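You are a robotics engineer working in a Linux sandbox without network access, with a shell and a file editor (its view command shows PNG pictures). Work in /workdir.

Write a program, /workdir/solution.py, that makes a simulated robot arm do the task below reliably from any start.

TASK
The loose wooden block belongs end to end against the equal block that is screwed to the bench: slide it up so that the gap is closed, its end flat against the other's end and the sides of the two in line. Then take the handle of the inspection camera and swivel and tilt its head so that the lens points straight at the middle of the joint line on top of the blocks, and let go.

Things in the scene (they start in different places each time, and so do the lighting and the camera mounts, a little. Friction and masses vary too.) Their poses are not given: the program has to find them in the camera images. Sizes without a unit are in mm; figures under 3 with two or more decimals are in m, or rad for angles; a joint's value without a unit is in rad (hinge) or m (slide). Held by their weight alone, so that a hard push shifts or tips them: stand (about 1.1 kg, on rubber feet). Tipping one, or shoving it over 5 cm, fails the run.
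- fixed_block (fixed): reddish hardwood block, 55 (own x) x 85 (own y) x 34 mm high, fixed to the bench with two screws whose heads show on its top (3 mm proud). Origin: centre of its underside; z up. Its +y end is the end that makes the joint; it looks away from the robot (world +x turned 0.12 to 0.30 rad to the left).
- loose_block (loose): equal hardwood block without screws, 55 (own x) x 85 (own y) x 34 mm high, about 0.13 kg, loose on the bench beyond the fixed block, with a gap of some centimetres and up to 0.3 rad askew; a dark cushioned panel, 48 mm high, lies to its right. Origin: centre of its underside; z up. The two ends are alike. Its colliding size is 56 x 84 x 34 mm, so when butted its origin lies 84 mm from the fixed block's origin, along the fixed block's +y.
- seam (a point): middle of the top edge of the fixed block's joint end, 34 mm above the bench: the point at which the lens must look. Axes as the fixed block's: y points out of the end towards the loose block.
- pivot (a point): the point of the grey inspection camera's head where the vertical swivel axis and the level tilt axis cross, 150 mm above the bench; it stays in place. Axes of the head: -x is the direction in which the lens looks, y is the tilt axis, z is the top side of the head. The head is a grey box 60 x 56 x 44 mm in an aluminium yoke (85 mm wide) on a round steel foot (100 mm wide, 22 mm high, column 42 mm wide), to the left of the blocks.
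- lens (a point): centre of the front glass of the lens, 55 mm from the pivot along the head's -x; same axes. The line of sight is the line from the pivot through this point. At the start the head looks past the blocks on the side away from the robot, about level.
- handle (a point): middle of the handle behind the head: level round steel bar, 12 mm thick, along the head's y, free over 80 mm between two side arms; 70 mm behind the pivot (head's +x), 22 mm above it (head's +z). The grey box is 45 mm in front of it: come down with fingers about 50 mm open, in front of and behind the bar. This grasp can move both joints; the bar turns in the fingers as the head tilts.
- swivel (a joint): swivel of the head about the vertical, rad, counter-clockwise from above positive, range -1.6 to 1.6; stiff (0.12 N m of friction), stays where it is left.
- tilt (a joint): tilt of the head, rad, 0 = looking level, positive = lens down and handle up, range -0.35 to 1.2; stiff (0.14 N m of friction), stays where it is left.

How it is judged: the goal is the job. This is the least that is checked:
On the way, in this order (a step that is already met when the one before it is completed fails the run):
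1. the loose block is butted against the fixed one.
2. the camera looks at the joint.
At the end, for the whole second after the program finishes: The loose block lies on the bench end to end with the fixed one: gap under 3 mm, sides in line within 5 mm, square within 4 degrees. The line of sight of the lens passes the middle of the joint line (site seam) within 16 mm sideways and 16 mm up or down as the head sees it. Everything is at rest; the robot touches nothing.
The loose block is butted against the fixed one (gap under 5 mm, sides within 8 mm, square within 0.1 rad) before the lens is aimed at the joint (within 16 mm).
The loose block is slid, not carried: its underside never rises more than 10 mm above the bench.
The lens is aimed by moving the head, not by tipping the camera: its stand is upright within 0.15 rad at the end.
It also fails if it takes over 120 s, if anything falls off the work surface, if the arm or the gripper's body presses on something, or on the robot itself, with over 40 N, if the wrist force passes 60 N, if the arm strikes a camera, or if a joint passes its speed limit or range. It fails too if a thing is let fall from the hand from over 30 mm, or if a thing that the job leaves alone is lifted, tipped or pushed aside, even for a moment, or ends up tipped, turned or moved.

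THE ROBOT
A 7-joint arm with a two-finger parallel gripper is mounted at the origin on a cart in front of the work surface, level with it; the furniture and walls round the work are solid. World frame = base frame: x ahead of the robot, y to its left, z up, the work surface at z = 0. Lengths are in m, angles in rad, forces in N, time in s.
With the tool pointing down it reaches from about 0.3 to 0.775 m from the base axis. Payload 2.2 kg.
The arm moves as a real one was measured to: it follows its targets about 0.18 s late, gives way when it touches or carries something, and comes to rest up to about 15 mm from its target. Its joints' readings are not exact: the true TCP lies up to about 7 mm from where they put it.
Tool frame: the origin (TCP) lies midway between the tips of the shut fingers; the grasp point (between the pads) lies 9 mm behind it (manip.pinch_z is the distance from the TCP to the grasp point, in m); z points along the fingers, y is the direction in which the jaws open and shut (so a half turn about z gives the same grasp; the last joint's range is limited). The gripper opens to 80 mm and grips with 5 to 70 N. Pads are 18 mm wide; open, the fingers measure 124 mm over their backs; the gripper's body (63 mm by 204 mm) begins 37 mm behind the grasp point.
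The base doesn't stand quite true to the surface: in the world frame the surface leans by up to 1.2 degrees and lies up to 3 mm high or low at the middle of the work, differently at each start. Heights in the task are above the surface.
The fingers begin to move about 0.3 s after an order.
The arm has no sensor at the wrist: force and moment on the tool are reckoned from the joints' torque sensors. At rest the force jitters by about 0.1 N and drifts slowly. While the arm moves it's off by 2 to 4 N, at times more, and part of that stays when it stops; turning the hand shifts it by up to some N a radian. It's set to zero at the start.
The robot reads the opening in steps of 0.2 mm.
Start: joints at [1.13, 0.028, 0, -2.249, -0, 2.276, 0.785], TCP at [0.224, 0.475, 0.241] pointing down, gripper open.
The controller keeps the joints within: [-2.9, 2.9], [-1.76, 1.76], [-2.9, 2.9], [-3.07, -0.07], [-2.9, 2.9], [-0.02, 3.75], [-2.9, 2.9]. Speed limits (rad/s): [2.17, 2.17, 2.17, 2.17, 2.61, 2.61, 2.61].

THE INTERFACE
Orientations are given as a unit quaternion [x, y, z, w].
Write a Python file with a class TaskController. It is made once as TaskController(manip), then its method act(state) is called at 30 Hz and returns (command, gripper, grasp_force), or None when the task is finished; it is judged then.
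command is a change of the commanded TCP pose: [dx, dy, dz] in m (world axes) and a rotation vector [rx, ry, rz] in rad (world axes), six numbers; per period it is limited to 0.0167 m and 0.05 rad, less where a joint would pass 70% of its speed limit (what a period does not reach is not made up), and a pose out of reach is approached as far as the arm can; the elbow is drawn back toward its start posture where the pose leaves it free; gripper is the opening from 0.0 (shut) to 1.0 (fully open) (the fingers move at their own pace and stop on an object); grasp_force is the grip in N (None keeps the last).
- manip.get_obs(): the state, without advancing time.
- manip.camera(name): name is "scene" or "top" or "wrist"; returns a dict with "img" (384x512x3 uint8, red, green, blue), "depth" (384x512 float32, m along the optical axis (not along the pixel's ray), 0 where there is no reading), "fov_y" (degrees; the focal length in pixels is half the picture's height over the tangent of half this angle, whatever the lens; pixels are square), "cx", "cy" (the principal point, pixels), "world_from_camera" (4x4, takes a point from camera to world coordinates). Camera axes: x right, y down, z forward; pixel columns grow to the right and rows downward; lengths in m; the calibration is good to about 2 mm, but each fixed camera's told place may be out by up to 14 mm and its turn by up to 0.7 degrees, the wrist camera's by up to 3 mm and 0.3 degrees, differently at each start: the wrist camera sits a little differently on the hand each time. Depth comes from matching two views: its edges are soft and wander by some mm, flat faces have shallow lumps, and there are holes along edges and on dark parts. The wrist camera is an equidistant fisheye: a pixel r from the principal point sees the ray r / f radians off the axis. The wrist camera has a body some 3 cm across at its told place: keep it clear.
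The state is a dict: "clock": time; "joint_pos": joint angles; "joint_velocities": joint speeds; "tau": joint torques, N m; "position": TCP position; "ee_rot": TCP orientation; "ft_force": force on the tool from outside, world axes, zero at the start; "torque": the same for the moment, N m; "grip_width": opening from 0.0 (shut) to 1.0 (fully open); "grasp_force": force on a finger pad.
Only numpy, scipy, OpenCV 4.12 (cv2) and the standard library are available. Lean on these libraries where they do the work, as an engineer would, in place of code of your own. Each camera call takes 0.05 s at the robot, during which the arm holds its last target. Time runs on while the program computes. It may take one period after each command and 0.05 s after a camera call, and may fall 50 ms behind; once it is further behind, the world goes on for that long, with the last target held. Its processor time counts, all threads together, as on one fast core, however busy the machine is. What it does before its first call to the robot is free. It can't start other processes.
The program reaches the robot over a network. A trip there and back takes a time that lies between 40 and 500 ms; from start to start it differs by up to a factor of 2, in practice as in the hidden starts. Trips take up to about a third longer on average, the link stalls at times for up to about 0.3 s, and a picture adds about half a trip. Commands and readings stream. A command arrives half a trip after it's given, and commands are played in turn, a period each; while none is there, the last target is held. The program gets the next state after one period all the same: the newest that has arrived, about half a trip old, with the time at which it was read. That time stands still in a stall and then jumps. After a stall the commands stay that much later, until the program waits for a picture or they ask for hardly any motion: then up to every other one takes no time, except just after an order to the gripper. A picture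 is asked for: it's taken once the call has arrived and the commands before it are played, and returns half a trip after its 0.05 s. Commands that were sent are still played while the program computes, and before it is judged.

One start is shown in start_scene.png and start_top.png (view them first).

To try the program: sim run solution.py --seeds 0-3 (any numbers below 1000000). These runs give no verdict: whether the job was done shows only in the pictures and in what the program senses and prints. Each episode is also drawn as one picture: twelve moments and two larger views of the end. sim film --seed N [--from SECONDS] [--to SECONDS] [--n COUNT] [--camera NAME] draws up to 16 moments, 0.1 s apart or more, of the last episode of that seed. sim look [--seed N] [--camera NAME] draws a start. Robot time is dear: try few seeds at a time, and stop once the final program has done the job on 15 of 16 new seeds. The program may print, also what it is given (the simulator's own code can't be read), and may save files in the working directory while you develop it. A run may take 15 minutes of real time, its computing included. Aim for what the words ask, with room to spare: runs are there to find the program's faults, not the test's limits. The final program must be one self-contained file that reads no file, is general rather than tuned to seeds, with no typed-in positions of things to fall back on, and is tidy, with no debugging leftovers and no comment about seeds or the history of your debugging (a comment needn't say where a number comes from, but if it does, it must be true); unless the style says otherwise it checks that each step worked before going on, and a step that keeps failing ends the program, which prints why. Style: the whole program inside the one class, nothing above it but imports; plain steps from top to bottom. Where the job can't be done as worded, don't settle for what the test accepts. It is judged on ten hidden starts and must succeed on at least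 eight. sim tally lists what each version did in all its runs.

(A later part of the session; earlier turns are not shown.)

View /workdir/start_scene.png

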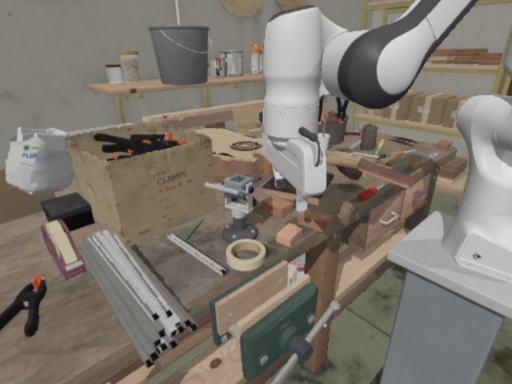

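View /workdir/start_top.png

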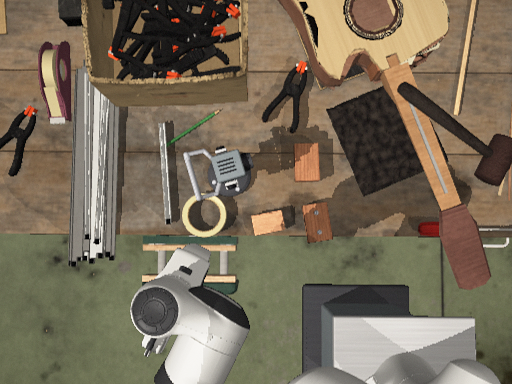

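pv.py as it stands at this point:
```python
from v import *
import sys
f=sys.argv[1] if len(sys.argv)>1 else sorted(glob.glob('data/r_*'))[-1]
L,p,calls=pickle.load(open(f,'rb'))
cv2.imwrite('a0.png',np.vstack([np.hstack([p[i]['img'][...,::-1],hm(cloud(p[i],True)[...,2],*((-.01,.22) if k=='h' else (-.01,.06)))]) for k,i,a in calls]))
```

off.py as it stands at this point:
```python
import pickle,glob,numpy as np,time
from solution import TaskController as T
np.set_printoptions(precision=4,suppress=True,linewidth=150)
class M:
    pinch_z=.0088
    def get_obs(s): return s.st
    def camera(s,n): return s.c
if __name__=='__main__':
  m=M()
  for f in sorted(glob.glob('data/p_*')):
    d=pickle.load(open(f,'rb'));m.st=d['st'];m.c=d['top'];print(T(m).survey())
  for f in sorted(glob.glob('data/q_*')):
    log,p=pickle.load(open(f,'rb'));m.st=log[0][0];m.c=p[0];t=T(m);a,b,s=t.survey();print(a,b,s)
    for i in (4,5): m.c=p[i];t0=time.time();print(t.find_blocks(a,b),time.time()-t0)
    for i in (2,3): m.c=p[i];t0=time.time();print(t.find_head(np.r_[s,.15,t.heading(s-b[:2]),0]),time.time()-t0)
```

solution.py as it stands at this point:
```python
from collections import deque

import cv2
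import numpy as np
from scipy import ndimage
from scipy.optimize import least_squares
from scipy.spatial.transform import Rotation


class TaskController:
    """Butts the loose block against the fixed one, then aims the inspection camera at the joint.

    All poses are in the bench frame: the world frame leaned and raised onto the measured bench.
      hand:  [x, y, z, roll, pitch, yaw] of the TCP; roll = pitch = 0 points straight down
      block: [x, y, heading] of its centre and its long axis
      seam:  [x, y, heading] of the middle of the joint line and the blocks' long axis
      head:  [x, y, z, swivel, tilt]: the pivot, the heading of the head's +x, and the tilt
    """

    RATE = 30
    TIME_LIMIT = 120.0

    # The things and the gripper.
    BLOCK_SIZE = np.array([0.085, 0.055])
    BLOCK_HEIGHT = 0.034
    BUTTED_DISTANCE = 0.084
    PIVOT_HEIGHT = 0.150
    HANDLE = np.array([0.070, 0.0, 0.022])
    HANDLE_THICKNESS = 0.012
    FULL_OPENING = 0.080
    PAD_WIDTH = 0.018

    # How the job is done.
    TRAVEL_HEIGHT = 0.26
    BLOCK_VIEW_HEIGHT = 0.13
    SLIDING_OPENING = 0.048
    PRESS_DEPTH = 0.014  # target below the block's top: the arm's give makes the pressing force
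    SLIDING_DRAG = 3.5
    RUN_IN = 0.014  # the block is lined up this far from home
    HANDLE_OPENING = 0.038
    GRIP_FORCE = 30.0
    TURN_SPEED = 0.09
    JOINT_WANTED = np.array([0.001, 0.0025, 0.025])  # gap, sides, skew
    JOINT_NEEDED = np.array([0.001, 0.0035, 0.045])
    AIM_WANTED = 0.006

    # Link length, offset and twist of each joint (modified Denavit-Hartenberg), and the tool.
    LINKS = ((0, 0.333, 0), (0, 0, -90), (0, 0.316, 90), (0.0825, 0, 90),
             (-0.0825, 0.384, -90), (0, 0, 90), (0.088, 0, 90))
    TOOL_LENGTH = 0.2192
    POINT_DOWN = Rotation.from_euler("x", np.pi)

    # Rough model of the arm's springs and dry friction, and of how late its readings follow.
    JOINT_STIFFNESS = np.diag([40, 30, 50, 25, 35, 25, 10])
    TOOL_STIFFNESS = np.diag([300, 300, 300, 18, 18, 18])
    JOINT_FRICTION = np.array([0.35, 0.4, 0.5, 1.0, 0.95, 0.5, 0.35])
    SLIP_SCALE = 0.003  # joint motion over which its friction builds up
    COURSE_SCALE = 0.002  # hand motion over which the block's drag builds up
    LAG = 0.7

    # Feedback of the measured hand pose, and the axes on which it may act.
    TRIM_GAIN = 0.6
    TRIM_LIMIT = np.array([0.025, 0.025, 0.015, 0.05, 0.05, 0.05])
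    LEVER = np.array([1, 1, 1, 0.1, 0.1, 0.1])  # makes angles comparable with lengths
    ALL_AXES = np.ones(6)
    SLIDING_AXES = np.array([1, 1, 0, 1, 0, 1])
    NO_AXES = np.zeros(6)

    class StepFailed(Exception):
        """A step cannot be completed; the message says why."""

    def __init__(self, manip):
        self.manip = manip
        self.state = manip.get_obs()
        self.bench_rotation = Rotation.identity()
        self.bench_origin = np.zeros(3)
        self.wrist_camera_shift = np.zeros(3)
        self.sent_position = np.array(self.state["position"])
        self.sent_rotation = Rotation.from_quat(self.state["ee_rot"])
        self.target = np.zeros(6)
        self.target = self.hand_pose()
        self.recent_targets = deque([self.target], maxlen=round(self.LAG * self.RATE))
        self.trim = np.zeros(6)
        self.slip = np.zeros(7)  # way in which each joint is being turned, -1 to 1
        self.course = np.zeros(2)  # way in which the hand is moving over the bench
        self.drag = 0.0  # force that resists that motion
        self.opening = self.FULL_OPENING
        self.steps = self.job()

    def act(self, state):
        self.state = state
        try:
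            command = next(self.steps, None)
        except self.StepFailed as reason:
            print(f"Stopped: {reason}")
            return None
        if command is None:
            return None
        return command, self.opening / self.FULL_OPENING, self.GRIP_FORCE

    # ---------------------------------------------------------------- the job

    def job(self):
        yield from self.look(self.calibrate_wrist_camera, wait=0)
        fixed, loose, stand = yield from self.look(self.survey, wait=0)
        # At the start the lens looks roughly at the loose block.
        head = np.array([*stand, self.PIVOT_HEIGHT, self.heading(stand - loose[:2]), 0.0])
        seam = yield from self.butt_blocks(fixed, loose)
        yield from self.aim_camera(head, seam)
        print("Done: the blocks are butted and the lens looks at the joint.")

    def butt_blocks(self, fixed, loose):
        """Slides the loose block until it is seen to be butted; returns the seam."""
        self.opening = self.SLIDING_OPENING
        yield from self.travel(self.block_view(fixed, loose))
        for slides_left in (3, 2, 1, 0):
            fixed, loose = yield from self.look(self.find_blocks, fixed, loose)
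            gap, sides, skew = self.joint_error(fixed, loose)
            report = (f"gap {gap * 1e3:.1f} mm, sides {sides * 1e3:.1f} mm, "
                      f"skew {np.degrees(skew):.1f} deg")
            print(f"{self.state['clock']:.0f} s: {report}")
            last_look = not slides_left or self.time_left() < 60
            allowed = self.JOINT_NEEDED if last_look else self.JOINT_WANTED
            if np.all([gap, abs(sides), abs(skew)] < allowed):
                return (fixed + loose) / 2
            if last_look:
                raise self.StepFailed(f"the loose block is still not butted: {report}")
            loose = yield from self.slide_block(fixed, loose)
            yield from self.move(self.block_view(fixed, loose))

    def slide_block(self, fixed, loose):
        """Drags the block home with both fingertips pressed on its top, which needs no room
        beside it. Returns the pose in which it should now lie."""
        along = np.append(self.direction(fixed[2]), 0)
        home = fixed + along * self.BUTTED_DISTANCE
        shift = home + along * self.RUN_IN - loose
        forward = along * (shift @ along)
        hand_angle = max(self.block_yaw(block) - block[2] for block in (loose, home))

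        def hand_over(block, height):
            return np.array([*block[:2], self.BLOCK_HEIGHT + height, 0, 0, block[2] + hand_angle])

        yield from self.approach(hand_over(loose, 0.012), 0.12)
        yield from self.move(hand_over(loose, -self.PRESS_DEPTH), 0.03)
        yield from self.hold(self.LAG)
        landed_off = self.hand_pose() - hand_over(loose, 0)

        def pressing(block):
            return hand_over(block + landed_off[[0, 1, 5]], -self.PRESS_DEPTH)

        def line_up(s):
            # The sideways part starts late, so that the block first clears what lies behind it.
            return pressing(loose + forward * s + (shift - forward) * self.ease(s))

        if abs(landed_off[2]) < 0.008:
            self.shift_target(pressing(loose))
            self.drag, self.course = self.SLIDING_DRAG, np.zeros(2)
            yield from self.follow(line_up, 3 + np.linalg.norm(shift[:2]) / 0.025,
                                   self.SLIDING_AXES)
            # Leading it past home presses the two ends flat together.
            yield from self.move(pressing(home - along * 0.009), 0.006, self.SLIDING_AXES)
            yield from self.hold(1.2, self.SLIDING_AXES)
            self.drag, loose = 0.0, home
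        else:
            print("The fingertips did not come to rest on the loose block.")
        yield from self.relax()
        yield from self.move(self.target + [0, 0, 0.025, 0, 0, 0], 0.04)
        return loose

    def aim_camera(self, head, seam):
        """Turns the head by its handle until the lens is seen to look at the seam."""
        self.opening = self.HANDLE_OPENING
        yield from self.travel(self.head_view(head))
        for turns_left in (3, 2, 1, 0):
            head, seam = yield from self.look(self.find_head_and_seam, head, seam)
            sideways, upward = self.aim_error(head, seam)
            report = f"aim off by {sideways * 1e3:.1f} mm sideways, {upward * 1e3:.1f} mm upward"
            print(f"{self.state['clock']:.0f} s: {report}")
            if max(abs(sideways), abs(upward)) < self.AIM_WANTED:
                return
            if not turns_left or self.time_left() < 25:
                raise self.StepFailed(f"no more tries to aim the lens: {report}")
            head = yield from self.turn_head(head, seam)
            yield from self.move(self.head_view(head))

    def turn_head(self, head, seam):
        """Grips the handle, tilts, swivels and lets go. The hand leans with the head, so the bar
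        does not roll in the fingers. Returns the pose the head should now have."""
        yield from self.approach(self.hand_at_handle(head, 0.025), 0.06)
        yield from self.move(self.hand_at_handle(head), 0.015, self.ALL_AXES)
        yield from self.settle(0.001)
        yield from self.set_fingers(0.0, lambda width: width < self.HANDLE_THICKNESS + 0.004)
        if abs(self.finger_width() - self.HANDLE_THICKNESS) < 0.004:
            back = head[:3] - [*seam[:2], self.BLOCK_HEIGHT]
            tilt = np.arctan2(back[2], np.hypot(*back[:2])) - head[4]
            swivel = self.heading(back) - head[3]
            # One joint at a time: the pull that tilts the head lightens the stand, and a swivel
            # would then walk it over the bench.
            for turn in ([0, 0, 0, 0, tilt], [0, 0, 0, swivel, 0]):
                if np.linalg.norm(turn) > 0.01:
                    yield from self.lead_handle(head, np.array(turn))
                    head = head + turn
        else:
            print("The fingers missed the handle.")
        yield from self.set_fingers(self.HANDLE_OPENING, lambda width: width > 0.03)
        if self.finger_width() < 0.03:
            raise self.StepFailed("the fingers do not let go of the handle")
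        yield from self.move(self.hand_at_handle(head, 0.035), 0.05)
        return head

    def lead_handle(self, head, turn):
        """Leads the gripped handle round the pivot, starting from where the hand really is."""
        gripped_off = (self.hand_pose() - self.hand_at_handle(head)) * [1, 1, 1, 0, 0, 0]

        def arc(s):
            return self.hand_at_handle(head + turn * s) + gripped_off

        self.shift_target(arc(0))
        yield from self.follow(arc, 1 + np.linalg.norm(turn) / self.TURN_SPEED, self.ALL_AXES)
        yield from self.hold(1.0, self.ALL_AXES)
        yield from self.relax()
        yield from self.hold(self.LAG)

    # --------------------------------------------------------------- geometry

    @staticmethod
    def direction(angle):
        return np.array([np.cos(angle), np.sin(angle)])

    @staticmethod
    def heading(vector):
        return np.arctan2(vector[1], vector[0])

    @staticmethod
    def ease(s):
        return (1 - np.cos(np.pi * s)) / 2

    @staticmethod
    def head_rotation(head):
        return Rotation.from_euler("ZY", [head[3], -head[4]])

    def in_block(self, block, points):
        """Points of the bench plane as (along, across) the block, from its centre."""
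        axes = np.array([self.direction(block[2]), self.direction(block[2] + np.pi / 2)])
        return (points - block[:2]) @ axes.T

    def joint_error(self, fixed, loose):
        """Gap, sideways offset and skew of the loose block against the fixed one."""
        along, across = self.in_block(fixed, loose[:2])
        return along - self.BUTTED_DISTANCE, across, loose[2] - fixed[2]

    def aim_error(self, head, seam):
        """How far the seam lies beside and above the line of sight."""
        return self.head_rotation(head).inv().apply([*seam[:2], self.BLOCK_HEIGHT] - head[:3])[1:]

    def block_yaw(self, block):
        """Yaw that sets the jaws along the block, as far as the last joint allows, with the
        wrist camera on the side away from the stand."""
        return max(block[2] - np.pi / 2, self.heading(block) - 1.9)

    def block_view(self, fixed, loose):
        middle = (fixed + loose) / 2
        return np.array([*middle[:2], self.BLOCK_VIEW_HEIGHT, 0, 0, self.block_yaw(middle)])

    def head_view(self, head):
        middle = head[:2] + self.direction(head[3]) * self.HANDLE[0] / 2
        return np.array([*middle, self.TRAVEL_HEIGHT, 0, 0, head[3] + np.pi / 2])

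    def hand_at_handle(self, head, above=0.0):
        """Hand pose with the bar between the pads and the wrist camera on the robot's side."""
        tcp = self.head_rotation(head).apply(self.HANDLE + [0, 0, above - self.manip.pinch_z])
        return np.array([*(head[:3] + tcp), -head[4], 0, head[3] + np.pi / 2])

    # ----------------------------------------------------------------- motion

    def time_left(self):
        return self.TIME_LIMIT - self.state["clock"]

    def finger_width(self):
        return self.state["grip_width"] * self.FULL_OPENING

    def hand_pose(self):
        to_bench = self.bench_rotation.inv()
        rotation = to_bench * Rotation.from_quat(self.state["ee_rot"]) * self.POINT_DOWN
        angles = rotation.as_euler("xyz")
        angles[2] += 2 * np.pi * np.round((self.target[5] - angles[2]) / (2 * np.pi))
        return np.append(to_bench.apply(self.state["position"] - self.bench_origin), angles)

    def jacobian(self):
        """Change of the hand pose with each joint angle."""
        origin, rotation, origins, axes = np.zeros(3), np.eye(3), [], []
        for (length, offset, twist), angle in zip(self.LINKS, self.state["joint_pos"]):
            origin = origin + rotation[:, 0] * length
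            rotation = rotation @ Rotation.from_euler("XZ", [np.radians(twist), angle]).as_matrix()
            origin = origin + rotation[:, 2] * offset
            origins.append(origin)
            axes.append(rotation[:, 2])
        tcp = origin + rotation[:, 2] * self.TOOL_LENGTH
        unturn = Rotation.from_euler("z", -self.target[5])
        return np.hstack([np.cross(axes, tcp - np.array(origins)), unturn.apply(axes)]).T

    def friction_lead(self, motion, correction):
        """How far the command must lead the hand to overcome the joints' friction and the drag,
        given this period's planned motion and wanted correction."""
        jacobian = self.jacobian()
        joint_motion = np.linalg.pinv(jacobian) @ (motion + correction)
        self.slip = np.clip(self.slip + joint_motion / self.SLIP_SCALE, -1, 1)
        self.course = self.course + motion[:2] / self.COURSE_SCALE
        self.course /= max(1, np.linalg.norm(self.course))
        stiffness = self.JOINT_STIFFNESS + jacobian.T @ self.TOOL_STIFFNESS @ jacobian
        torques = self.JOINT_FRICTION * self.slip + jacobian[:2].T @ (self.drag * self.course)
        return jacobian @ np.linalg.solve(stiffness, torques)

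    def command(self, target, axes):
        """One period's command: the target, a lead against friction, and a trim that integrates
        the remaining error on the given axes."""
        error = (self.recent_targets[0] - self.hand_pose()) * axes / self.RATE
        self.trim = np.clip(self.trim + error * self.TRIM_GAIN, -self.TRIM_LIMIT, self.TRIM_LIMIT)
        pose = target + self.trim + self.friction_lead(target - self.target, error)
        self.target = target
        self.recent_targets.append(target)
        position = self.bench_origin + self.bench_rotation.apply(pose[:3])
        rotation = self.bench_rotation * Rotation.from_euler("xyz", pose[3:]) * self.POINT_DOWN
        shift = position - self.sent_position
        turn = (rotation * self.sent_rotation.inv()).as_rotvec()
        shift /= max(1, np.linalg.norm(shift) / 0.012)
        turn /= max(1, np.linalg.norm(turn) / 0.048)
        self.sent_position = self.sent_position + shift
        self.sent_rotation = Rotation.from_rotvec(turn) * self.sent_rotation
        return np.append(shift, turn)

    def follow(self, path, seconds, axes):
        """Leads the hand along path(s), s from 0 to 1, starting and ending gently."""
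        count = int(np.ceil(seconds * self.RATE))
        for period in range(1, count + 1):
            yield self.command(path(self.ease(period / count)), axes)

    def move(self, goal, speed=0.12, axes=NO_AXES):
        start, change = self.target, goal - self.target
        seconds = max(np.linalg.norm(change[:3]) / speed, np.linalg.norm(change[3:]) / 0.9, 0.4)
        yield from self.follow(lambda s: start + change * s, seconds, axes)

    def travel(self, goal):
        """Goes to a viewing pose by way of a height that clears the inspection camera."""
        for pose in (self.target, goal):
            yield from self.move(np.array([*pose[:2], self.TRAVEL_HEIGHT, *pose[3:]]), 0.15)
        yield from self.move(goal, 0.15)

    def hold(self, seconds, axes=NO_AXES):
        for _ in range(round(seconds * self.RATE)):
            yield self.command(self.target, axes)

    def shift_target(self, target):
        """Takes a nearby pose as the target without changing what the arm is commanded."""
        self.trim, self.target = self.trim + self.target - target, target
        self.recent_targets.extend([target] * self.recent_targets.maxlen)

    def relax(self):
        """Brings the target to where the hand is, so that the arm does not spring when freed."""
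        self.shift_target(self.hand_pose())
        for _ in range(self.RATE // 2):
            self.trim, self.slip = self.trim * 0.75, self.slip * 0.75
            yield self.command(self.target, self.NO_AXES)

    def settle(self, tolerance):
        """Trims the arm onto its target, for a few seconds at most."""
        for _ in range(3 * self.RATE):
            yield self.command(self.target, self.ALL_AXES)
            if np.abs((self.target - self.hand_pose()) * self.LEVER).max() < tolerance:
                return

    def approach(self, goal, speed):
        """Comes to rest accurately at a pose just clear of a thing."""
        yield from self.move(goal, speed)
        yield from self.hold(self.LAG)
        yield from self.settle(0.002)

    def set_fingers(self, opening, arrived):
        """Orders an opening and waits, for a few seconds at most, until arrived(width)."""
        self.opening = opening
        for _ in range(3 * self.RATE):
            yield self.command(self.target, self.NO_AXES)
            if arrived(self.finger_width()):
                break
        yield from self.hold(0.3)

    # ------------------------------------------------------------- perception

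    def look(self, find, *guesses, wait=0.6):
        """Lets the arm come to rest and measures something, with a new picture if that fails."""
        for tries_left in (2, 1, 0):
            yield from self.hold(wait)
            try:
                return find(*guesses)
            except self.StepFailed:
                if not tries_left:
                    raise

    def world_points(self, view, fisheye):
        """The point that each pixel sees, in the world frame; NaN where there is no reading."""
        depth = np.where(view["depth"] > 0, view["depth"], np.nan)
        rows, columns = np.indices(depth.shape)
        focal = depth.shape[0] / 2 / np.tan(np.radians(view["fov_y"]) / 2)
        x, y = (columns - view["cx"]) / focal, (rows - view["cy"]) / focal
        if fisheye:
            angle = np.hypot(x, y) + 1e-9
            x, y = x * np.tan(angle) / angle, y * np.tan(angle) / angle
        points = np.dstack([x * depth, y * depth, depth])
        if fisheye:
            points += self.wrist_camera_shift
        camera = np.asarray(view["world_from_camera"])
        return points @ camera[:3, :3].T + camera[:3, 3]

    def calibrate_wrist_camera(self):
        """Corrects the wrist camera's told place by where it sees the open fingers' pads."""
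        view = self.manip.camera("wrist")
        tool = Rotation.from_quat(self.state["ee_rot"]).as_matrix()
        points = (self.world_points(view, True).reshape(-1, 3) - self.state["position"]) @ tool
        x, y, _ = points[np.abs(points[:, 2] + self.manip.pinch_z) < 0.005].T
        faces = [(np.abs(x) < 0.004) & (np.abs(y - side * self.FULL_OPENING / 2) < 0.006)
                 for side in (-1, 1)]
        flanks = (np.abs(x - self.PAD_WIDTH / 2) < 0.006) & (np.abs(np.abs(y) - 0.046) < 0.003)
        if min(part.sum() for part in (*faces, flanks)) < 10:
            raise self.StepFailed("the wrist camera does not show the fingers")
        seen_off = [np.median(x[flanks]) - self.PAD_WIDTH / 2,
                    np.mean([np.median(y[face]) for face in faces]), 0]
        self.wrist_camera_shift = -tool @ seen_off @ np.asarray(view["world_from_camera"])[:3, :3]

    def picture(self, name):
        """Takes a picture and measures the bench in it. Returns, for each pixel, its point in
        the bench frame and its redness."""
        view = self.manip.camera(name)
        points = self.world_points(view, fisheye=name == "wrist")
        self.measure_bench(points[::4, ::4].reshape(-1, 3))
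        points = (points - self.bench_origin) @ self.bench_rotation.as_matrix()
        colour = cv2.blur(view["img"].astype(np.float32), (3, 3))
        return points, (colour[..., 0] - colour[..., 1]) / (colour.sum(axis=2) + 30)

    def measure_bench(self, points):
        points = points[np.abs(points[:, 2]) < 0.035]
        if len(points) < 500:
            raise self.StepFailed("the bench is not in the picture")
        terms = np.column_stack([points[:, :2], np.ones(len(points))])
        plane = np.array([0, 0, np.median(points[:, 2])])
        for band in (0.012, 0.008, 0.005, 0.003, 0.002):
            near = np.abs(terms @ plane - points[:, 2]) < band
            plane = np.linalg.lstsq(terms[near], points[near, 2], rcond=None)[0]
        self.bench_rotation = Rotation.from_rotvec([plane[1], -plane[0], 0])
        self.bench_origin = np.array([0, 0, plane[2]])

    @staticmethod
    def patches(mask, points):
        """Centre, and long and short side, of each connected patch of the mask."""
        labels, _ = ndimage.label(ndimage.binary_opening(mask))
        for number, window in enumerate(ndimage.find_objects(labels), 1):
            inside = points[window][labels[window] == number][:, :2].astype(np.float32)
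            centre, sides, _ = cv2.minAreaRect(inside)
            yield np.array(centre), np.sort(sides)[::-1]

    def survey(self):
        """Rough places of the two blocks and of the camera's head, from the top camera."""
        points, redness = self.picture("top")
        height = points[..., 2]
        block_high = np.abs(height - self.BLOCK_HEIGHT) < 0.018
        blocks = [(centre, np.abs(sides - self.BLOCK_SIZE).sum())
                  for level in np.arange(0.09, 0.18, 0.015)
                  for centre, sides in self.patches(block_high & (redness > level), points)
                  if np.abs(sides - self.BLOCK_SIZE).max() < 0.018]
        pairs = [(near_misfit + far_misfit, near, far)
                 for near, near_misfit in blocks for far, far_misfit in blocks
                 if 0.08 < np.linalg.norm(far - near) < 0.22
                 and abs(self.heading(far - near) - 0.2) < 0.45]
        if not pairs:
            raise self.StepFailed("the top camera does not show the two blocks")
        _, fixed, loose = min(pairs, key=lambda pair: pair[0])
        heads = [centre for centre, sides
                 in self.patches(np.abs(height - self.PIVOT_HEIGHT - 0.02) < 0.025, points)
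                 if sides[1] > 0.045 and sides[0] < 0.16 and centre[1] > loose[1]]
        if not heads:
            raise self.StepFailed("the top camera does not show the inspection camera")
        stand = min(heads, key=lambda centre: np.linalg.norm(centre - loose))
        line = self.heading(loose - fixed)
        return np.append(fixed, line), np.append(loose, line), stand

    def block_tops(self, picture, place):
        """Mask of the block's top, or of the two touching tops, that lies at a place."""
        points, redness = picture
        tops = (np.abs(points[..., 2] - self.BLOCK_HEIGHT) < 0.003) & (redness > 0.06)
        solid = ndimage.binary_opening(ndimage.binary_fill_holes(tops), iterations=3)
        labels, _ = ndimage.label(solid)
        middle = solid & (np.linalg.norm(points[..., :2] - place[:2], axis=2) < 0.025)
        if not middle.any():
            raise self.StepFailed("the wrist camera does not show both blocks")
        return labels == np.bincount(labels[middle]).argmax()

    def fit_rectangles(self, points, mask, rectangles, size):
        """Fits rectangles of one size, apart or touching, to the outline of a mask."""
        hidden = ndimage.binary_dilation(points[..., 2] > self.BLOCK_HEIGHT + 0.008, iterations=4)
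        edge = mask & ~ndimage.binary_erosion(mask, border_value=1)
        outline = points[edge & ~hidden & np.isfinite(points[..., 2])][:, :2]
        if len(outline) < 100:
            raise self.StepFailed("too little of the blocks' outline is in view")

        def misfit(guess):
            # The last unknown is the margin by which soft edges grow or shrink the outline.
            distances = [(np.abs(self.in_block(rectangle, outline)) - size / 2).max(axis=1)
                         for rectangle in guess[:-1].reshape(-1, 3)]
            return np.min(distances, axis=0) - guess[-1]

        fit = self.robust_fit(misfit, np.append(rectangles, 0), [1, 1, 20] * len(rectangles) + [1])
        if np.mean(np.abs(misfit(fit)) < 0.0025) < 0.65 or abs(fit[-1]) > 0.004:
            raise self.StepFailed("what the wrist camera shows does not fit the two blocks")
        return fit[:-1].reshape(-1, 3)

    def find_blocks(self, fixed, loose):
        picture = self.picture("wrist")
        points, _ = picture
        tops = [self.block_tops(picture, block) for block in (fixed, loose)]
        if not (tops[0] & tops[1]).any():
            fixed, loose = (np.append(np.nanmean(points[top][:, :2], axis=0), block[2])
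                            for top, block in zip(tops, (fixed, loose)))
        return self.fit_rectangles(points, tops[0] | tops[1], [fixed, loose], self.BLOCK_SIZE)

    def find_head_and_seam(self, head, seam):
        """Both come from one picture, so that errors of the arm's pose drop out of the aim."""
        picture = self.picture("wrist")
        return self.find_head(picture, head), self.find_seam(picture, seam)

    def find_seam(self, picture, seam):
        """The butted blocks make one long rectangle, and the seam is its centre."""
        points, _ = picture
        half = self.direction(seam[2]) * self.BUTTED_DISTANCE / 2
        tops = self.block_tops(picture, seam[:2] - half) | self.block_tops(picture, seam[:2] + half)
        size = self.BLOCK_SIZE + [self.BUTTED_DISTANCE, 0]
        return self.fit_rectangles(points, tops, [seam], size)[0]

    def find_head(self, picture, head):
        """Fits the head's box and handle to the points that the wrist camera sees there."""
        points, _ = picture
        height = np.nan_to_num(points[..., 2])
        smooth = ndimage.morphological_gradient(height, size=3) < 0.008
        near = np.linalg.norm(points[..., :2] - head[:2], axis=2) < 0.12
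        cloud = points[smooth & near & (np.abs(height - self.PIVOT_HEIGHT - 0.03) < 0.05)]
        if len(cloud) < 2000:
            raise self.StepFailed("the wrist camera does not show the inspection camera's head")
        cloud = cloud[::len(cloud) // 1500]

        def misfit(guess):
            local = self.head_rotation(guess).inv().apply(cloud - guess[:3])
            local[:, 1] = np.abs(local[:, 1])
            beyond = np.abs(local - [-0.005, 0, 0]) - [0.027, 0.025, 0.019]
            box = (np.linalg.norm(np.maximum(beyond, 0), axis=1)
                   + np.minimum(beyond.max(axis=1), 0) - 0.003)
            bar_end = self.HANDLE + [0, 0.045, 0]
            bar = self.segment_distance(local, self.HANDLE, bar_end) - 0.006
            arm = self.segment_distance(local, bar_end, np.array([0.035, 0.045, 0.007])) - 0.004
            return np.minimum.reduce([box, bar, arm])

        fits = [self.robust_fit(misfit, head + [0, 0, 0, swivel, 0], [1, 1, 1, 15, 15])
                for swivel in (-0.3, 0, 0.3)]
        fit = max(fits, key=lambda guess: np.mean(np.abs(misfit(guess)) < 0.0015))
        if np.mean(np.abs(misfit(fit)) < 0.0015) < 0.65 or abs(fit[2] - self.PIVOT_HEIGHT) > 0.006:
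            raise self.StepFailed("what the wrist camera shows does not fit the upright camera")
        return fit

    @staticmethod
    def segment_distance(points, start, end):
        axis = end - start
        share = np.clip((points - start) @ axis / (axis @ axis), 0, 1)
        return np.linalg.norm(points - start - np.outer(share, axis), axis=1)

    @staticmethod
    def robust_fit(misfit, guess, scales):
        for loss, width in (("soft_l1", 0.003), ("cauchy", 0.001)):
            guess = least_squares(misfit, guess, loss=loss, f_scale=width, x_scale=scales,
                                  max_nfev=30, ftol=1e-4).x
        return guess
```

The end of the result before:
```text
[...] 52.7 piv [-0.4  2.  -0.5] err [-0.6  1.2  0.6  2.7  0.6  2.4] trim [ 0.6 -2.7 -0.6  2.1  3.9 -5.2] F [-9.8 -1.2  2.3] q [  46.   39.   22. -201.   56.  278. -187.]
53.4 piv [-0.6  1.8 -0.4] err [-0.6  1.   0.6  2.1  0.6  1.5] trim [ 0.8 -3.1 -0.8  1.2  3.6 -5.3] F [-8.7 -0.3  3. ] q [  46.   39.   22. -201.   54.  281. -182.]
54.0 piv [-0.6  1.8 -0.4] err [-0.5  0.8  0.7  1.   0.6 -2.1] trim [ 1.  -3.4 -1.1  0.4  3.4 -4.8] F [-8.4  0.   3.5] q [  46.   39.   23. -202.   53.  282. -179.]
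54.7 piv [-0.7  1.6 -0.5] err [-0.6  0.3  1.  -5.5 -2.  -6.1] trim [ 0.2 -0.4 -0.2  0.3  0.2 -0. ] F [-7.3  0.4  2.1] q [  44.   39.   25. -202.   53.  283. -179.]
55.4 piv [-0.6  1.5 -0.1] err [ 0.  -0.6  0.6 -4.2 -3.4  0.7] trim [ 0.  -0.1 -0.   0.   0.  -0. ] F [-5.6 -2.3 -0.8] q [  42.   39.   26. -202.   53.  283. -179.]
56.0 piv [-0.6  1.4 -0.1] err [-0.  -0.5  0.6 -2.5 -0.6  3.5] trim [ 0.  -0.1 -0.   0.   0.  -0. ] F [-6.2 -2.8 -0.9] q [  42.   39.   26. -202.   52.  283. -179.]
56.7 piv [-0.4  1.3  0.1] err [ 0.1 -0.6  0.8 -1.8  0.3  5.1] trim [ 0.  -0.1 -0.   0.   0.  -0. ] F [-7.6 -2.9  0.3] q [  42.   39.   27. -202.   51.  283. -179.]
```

```bash
cd /workdir; cat solution.py hook.py > dev.py; sim run dev.py --seeds 18-18 & sim run dev.py --seeds 21-21; wait; cat > jr.py <<'E'
import pickle,glob,numpy as np,sys
for f in sorted(glob.glob('data/r_*'))[-int(sys.argv[1]):]:
    L,p,c=pickle.load(open(f,'rb'));print(L[:,27:34].min(0).round(2),L[:,27:34].max(0).round(2))
E
python3 jr.py 5
```

```text
seed 21: ran (36.09 s, 1.09 s of it while the program computed)
  peaks (forces smoothed over 0.04 s; joint_speed as a share of its limit): {'wrist_N': 12.03, 'joint_speed': 0.5}
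  printed:
       blocks [[0.4076, 0.1854, 0.1387], [0.5494, 0.2066, -0.0873]]
    6 s: gap 59.4 mm, sides 1.4 mm, skew -13.0 deg
       blocks [[0.4072, 0.1861, 0.1318], [0.4899, 0.1982, 0.1433]]
    23 s: gap -0.4 mm, sides 1.1 mm, skew 0.7 deg
    Stopped: what the wrist camera shows does not fit the upright camera
    data/r_1799221207087.pkl
seed 21 drawn, picture: /workdir/pics/film_22_21.png
1 run
seed 18: ran (63.89 s, 0.65 s of it while the program computed)
  peaks (forces smoothed over 0.04 s; joint_speed as a share of its limit): {'wrist_N': 10.92, 'joint_speed': 0.65}
  printed:
       blocks [[0.3856, 0.1902, 0.1406], [0.5121, 0.2021, 0.1771]]
    6 s: gap 43.0 mm, sides -6.0 mm, skew 2.1 deg
       blocks [[0.387, 0.1905, 0.1381], [0.4678, 0.2014, 0.1433]]
    23 s: gap -2.4 mm, sides -0.4 mm, skew 0.3 deg
       head [0.5058 0.3762 0.1494 1.9257 0.1222]
       seam [0.432  0.1987 0.118 ]
    30 s: aim off by 130.8 mm sideways, -97.4 mm upward
       head [0.5069 0.3759 0.1493 1.1745 0.5241]
       seam [0.432  0.1979 0.1253]
    60 s: aim off by 0.4 mm sideways, -3.2 mm upward
    Done: the blocks are butted and the lens looks at the joint.
    data/r_1799221247657.pkl
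seed 18 drawn, picture: /workdir/pics/film_21_18.png
1 run
[ 0.37 -0.1  -0.18 -2.44 -0.05  2.16 -2.38] [ 1.13  0.55  0.3  -1.85  0.71  2.8   2.62]
[ 0.33 -0.15 -0.17 -2.48 -0.05  2.13 -2.35] [ 1.13  0.55  0.35 -1.71  0.65  2.88  2.6 ]
[ 0.37 -0.15 -0.17 -2.49 -0.06  2.1  -2.35] [ 1.13  0.52  0.29 -1.74  0.61  2.83  2.6 ]
[ 0.39 -0.09 -0.2  -2.42 -0.11  2.01 -1.72] [ 1.13  0.58  0.22 -1.54  0.06  2.75  2.66]
[ 0.37 -0.2  -0.16 -2.53 -0.06  2.12 -2.55] [ 1.13  0.49  0.33 -1.78  0.71  2.9   2.68]
```

```bash
cd /workdir; python3 pv.py data/r_1799221207087.pkl; python3 - <<'E'
from off import *
L,p,calls=pickle.load(open('data/r_1799221207087.pkl','rb'));m=M();m.st=p[0]['st'];t=T(m);m.c=p[0];t.calibrate_wrist_camera()
rf=T.robust_fit
def spy(mis,g,s):
    r=rf(mis,g,s);print(g,r,np.mean(abs(mis(r))<.0015));return r
t.robust_fit=spy
for k,i,a in calls:
    if k=='h':
        m.c=p[i]
        try:t.find_head(t.picture('wrist'),*a)
        except Exception as e:print(e)
E
```

View /workdir/a0.png

```text
[0.5336 0.3993 0.15   1.3891 0.    ] [ 0.5329  0.3899  0.151   1.064  -0.0185] 0.38398486759142497
[0.5336 0.3993 0.15   1.6891 0.    ] [ 0.5329  0.3899  0.151   1.0645 -0.0186] 0.38398486759142497
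[0.5336 0.3993 0.15   1.9891 0.    ] [ 0.5329  0.3899  0.151   1.0645 -0.0186] 0.38398486759142497
what the wrist camera shows does not fit the upright camera
[0.5336 0.3993 0.15   1.3891 0.    ] [ 0.5306  0.3896  0.151   1.1915 -0.0234] 0.4051997463538364
[0.5336 0.3993 0.15   1.6891 0.    ] [ 0.5306  0.3896  0.151   1.1915 -0.0234] 0.4051997463538364
[0.5336 0.3993 0.15   1.9891 0.    ] [ 0.5307  0.3896  0.151   1.192  -0.0234] 0.40583386176284086
what the wrist camera shows does not fit the upright camera
[0.5336 0.3993 0.15   1.3891 0.    ] [ 0.5326  0.3899  0.151   1.0223 -0.0222] 0.3845671267252196
[0.5336 0.3993 0.15   1.6891 0.    ] [ 0.5326  0.3899  0.151   1.0223 -0.0222] 0.3845671267252196
[0.5336 0.3993 0.15   1.9891 0.    ] [ 0.5325  0.3899  0.151   1.0228 -0.0222] 0.3851944792973651
what the wrist camera shows does not fit the upright camera
```

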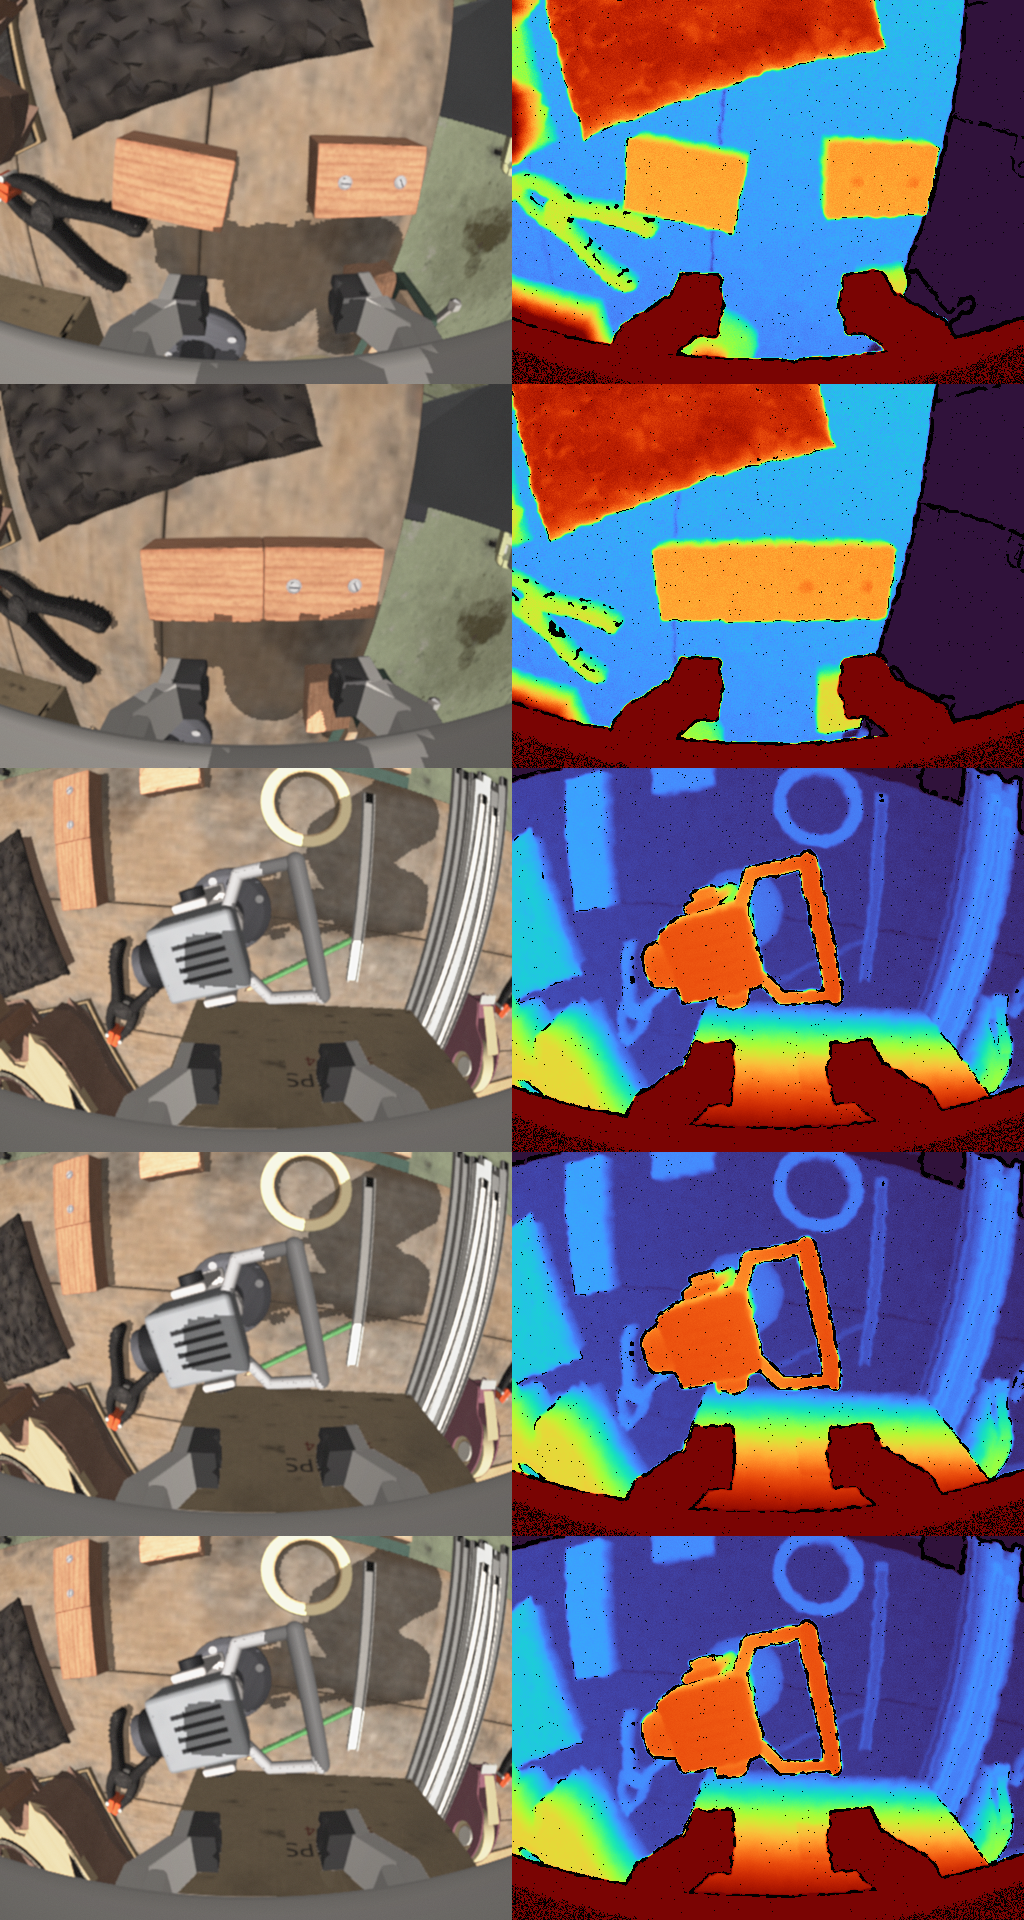

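```bash
cd /workdir; python3 - <<'E'
s=open('solution.py').read()
def rep(a,b,n=1):
    global s
    assert s.count(a)==n,(a,s.count(a));s=s.replace(a,b)
rep('''        # At the start the lens looks roughly at the loose block.
        head = np.array([*stand, self.PIVOT_HEIGHT, self.heading(stand - loose[:2]), 0.0])
        seam = yield from self.butt_blocks(fixed, loose)
        yield from self.aim_camera(head, seam)
''','''        fixed_close_up, seam = yield from self.butt_blocks(fixed, loose)
        # The top camera misplaces the stand as it did the fixed block, and at the start the
        # lens looks roughly at the loose block.
        pivot = stand + (fixed_close_up - fixed)[:2]
        head = np.array([*pivot, self.PIVOT_HEIGHT, self.heading(stand - loose[:2]), 0.0])
        yield from self.aim_camera(head, seam)
''')
rep("is seen to be butted; returns the seam.","is seen to be butted; returns fixed block and seam.")
rep("return (fixed + loose) / 2\n","return fixed, (fixed + loose) / 2\n")
rep('''        near = np.linalg.norm(points[..., :2] - head[:2], axis=2) < 0.12
        cloud = points[smooth & near & (np.abs(height - self.PIVOT_HEIGHT - 0.03) < 0.05)]
        if len(cloud) < 2000:
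            raise self.StepFailed("the wrist camera does not show the inspection camera's head")
        cloud = cloud[::len(cloud) // 1500]
''','''        distance = np.linalg.norm(points[..., :2] - head[:2], axis=2)
        chosen = smooth & (distance < 0.11) & (np.abs(height - self.PIVOT_HEIGHT - 0.03) < 0.05)
        cloud, central = points[chosen], distance[chosen] < 0.04
        if central.sum() < 1000:
            raise self.StepFailed("the wrist camera does not show the inspection camera's head")
        # Seen from above, the head is an island; this leaves out tall things next to it.
        cells = tuple(((cloud[:, :2] - cloud[:, :2].min(axis=0)) / 0.004).astype(int).T)
        occupied = np.zeros(np.max(cells, axis=1) + 1, bool)
        occupied[cells] = True
        islands = ndimage.label(ndimage.binary_dilation(occupied))[0][cells]
        cloud = cloud[islands == np.bincount(islands[central]).argmax()]
        cloud = cloud[::len(cloud) // 2000 + 1]
''')
open('solution.py','w').write(s)
E
cat > marg.py <<'E'
from off import *
import sys
for f in sorted(glob.glob('data/r_*'))[-int(sys.argv[1]):]:
    L,p,calls=pickle.load(open(f,'rb'));m=M();m.st=p[0]['st'];t=T(m)
    if sum(c['name']=='wrist' for c in p[:2]) and not any(i==1 for k,i,a in calls):
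        m.c=[c for c in p if c['name']=='wrist'][0];t.calibrate_wrist_camera()
    rec=[]
    def spy(mis,g,s):
        r=T.robust_fit(mis,g,s);e=abs(mis(r));rec.append((np.mean(e<(.0015 if len(g)==5 else .0025)),r[-1]*1e3));return r
    t.robust_fit=spy;o=f[-10:]
    for k,i,a in calls:
        m.c=p[i];rec.clear()
        try:
            if k=='b':B=t.find_blocks(*a);o+=' b %.2f/%.1f'%rec[0]
            if k=='h':h,sm=t.find_head_and_seam(a[0],B.mean(0));o+=' | h %.2f %.2f %.2f %s'%(*[r[0] for r in rec[:3]],h[:2].round(3))+' s %.2f/%.1f'%rec[3]
        except Exception as e:o+=' ERR '+str(e)
    print(o)
E
python3 marg.py 15
```

```text
512826.pkl b 0.99/-1.3 b 1.00/-1.0 b 0.99/-1.2 b 1.00/-1.3
517856.pkl b 0.99/-1.1 b 0.99/-0.8 b 1.00/-1.0 b 0.99/-0.8
589188.pkl b 1.00/-1.0 b 1.00/-0.9 | h 0.83 0.83 0.53 [0.511 0.371] s 0.94/-2.0 | h 0.89 0.89 0.89 [0.515 0.364] s 0.96/-2.0 | h 0.84 0.84 0.84 [0.515 0.364] s 0.98/-2.3 | h 0.79 0.79 0.79 [0.515 0.363] s 0.96/-2.3
432685.pkl b 1.00/-1.3 b 1.00/-1.0 | h 0.84 0.84 0.84 [0.519 0.373] s 0.90/-2.2 | h 0.89 0.89 0.89 [0.517 0.368] s 0.92/-3.0
457241.pkl b 1.00/-1.0 b 1.00/-1.0 b 1.00/-1.0 | h 0.82 0.82 0.52 [0.509 0.373] s 0.93/-2.0 | h 0.90 0.90 0.90 [0.509 0.37 ] s 0.98/-2.2
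464008.pkl b 0.99/-1.1 b 1.00/-0.7 | h 0.82 0.82 0.82 [0.495 0.389] s 0.94/-1.8 | h 0.87 0.87 0.87 [0.501 0.382] s 0.94/-2.0 | h 0.88 0.88 0.88 [0.501 0.382] s 0.93/-1.8
797172.pkl b 0.98/-0.8 b 0.99/-0.6 b 1.00/-0.9 b 1.00/-0.9
829400.pkl b 1.00/-0.8 b 1.00/-0.6 | h 0.83 0.83 0.83 [0.483 0.398] s 0.95/-1.4 | h 0.88 0.88 0.88 [0.49  0.395] s 0.84/-1.5 | h 0.88 0.88 0.88 [0.49  0.395] s 0.84/-1.6
832710.pkl b 1.00/-1.0 b 1.00/-0.8 | h 0.80 0.80 0.80 [0.487 0.385] s 0.94/-2.0 | h 0.88 0.88 0.88 [0.49  0.378] s 0.95/-2.1 | h 0.88 0.88 0.88 [0.49  0.378] s 0.95/-2.5
880440.pkl b 0.99/-1.1 b 1.00/-0.8 b 1.00/-0.7 | h 0.84 0.84 0.84 [0.517 0.374] s 0.97/-1.8 | h 0.89 0.89 0.89 [0.517 0.368] s 0.93/-1.9 | h 0.88 0.88 0.88 [0.517 0.368] s 0.91/-1.9
112034.pkl b 1.00/-0.8 b 1.00/-0.7 | h 0.83 0.83 0.83 [0.483 0.398] s 0.90/-1.5 | h 0.87 0.87 0.87 [0.483 0.399] s 0.86/-1.4
116219.pkl b 0.99/-0.9 b 1.00/-0.7 | h 0.82 0.82 0.82 [0.523 0.385] s 0.95/-1.5 | h 0.88 0.88 0.88 [0.524 0.384] s 0.97/-1.6
117895.pkl b 0.99/-1.1 b 1.00/-0.8 | h 0.83 0.83 0.83 [0.517 0.374] s 0.93/-2.0 | h 0.88 0.88 0.88 [0.517 0.375] s 0.93/-2.0
207087.pkl b 1.00/-0.9 b 1.00/-0.8 | h 0.83 0.83 0.83 [0.531 0.389] s 0.94/-1.6 | h 0.81 0.81 0.81 [0.531 0.389] s 0.94/-1.9 | h 0.81 0.81 0.81 [0.531 0.389] s 0.89/-1.7
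247657.pkl b 1.00/-1.2 b 1.00/-1.0 | h 0.49 0.49 0.85 [0.506 0.376] s 0.96/-2.5 | h 0.89 0.89 0.89 [0.507 0.376] s 0.96/-2.6
```

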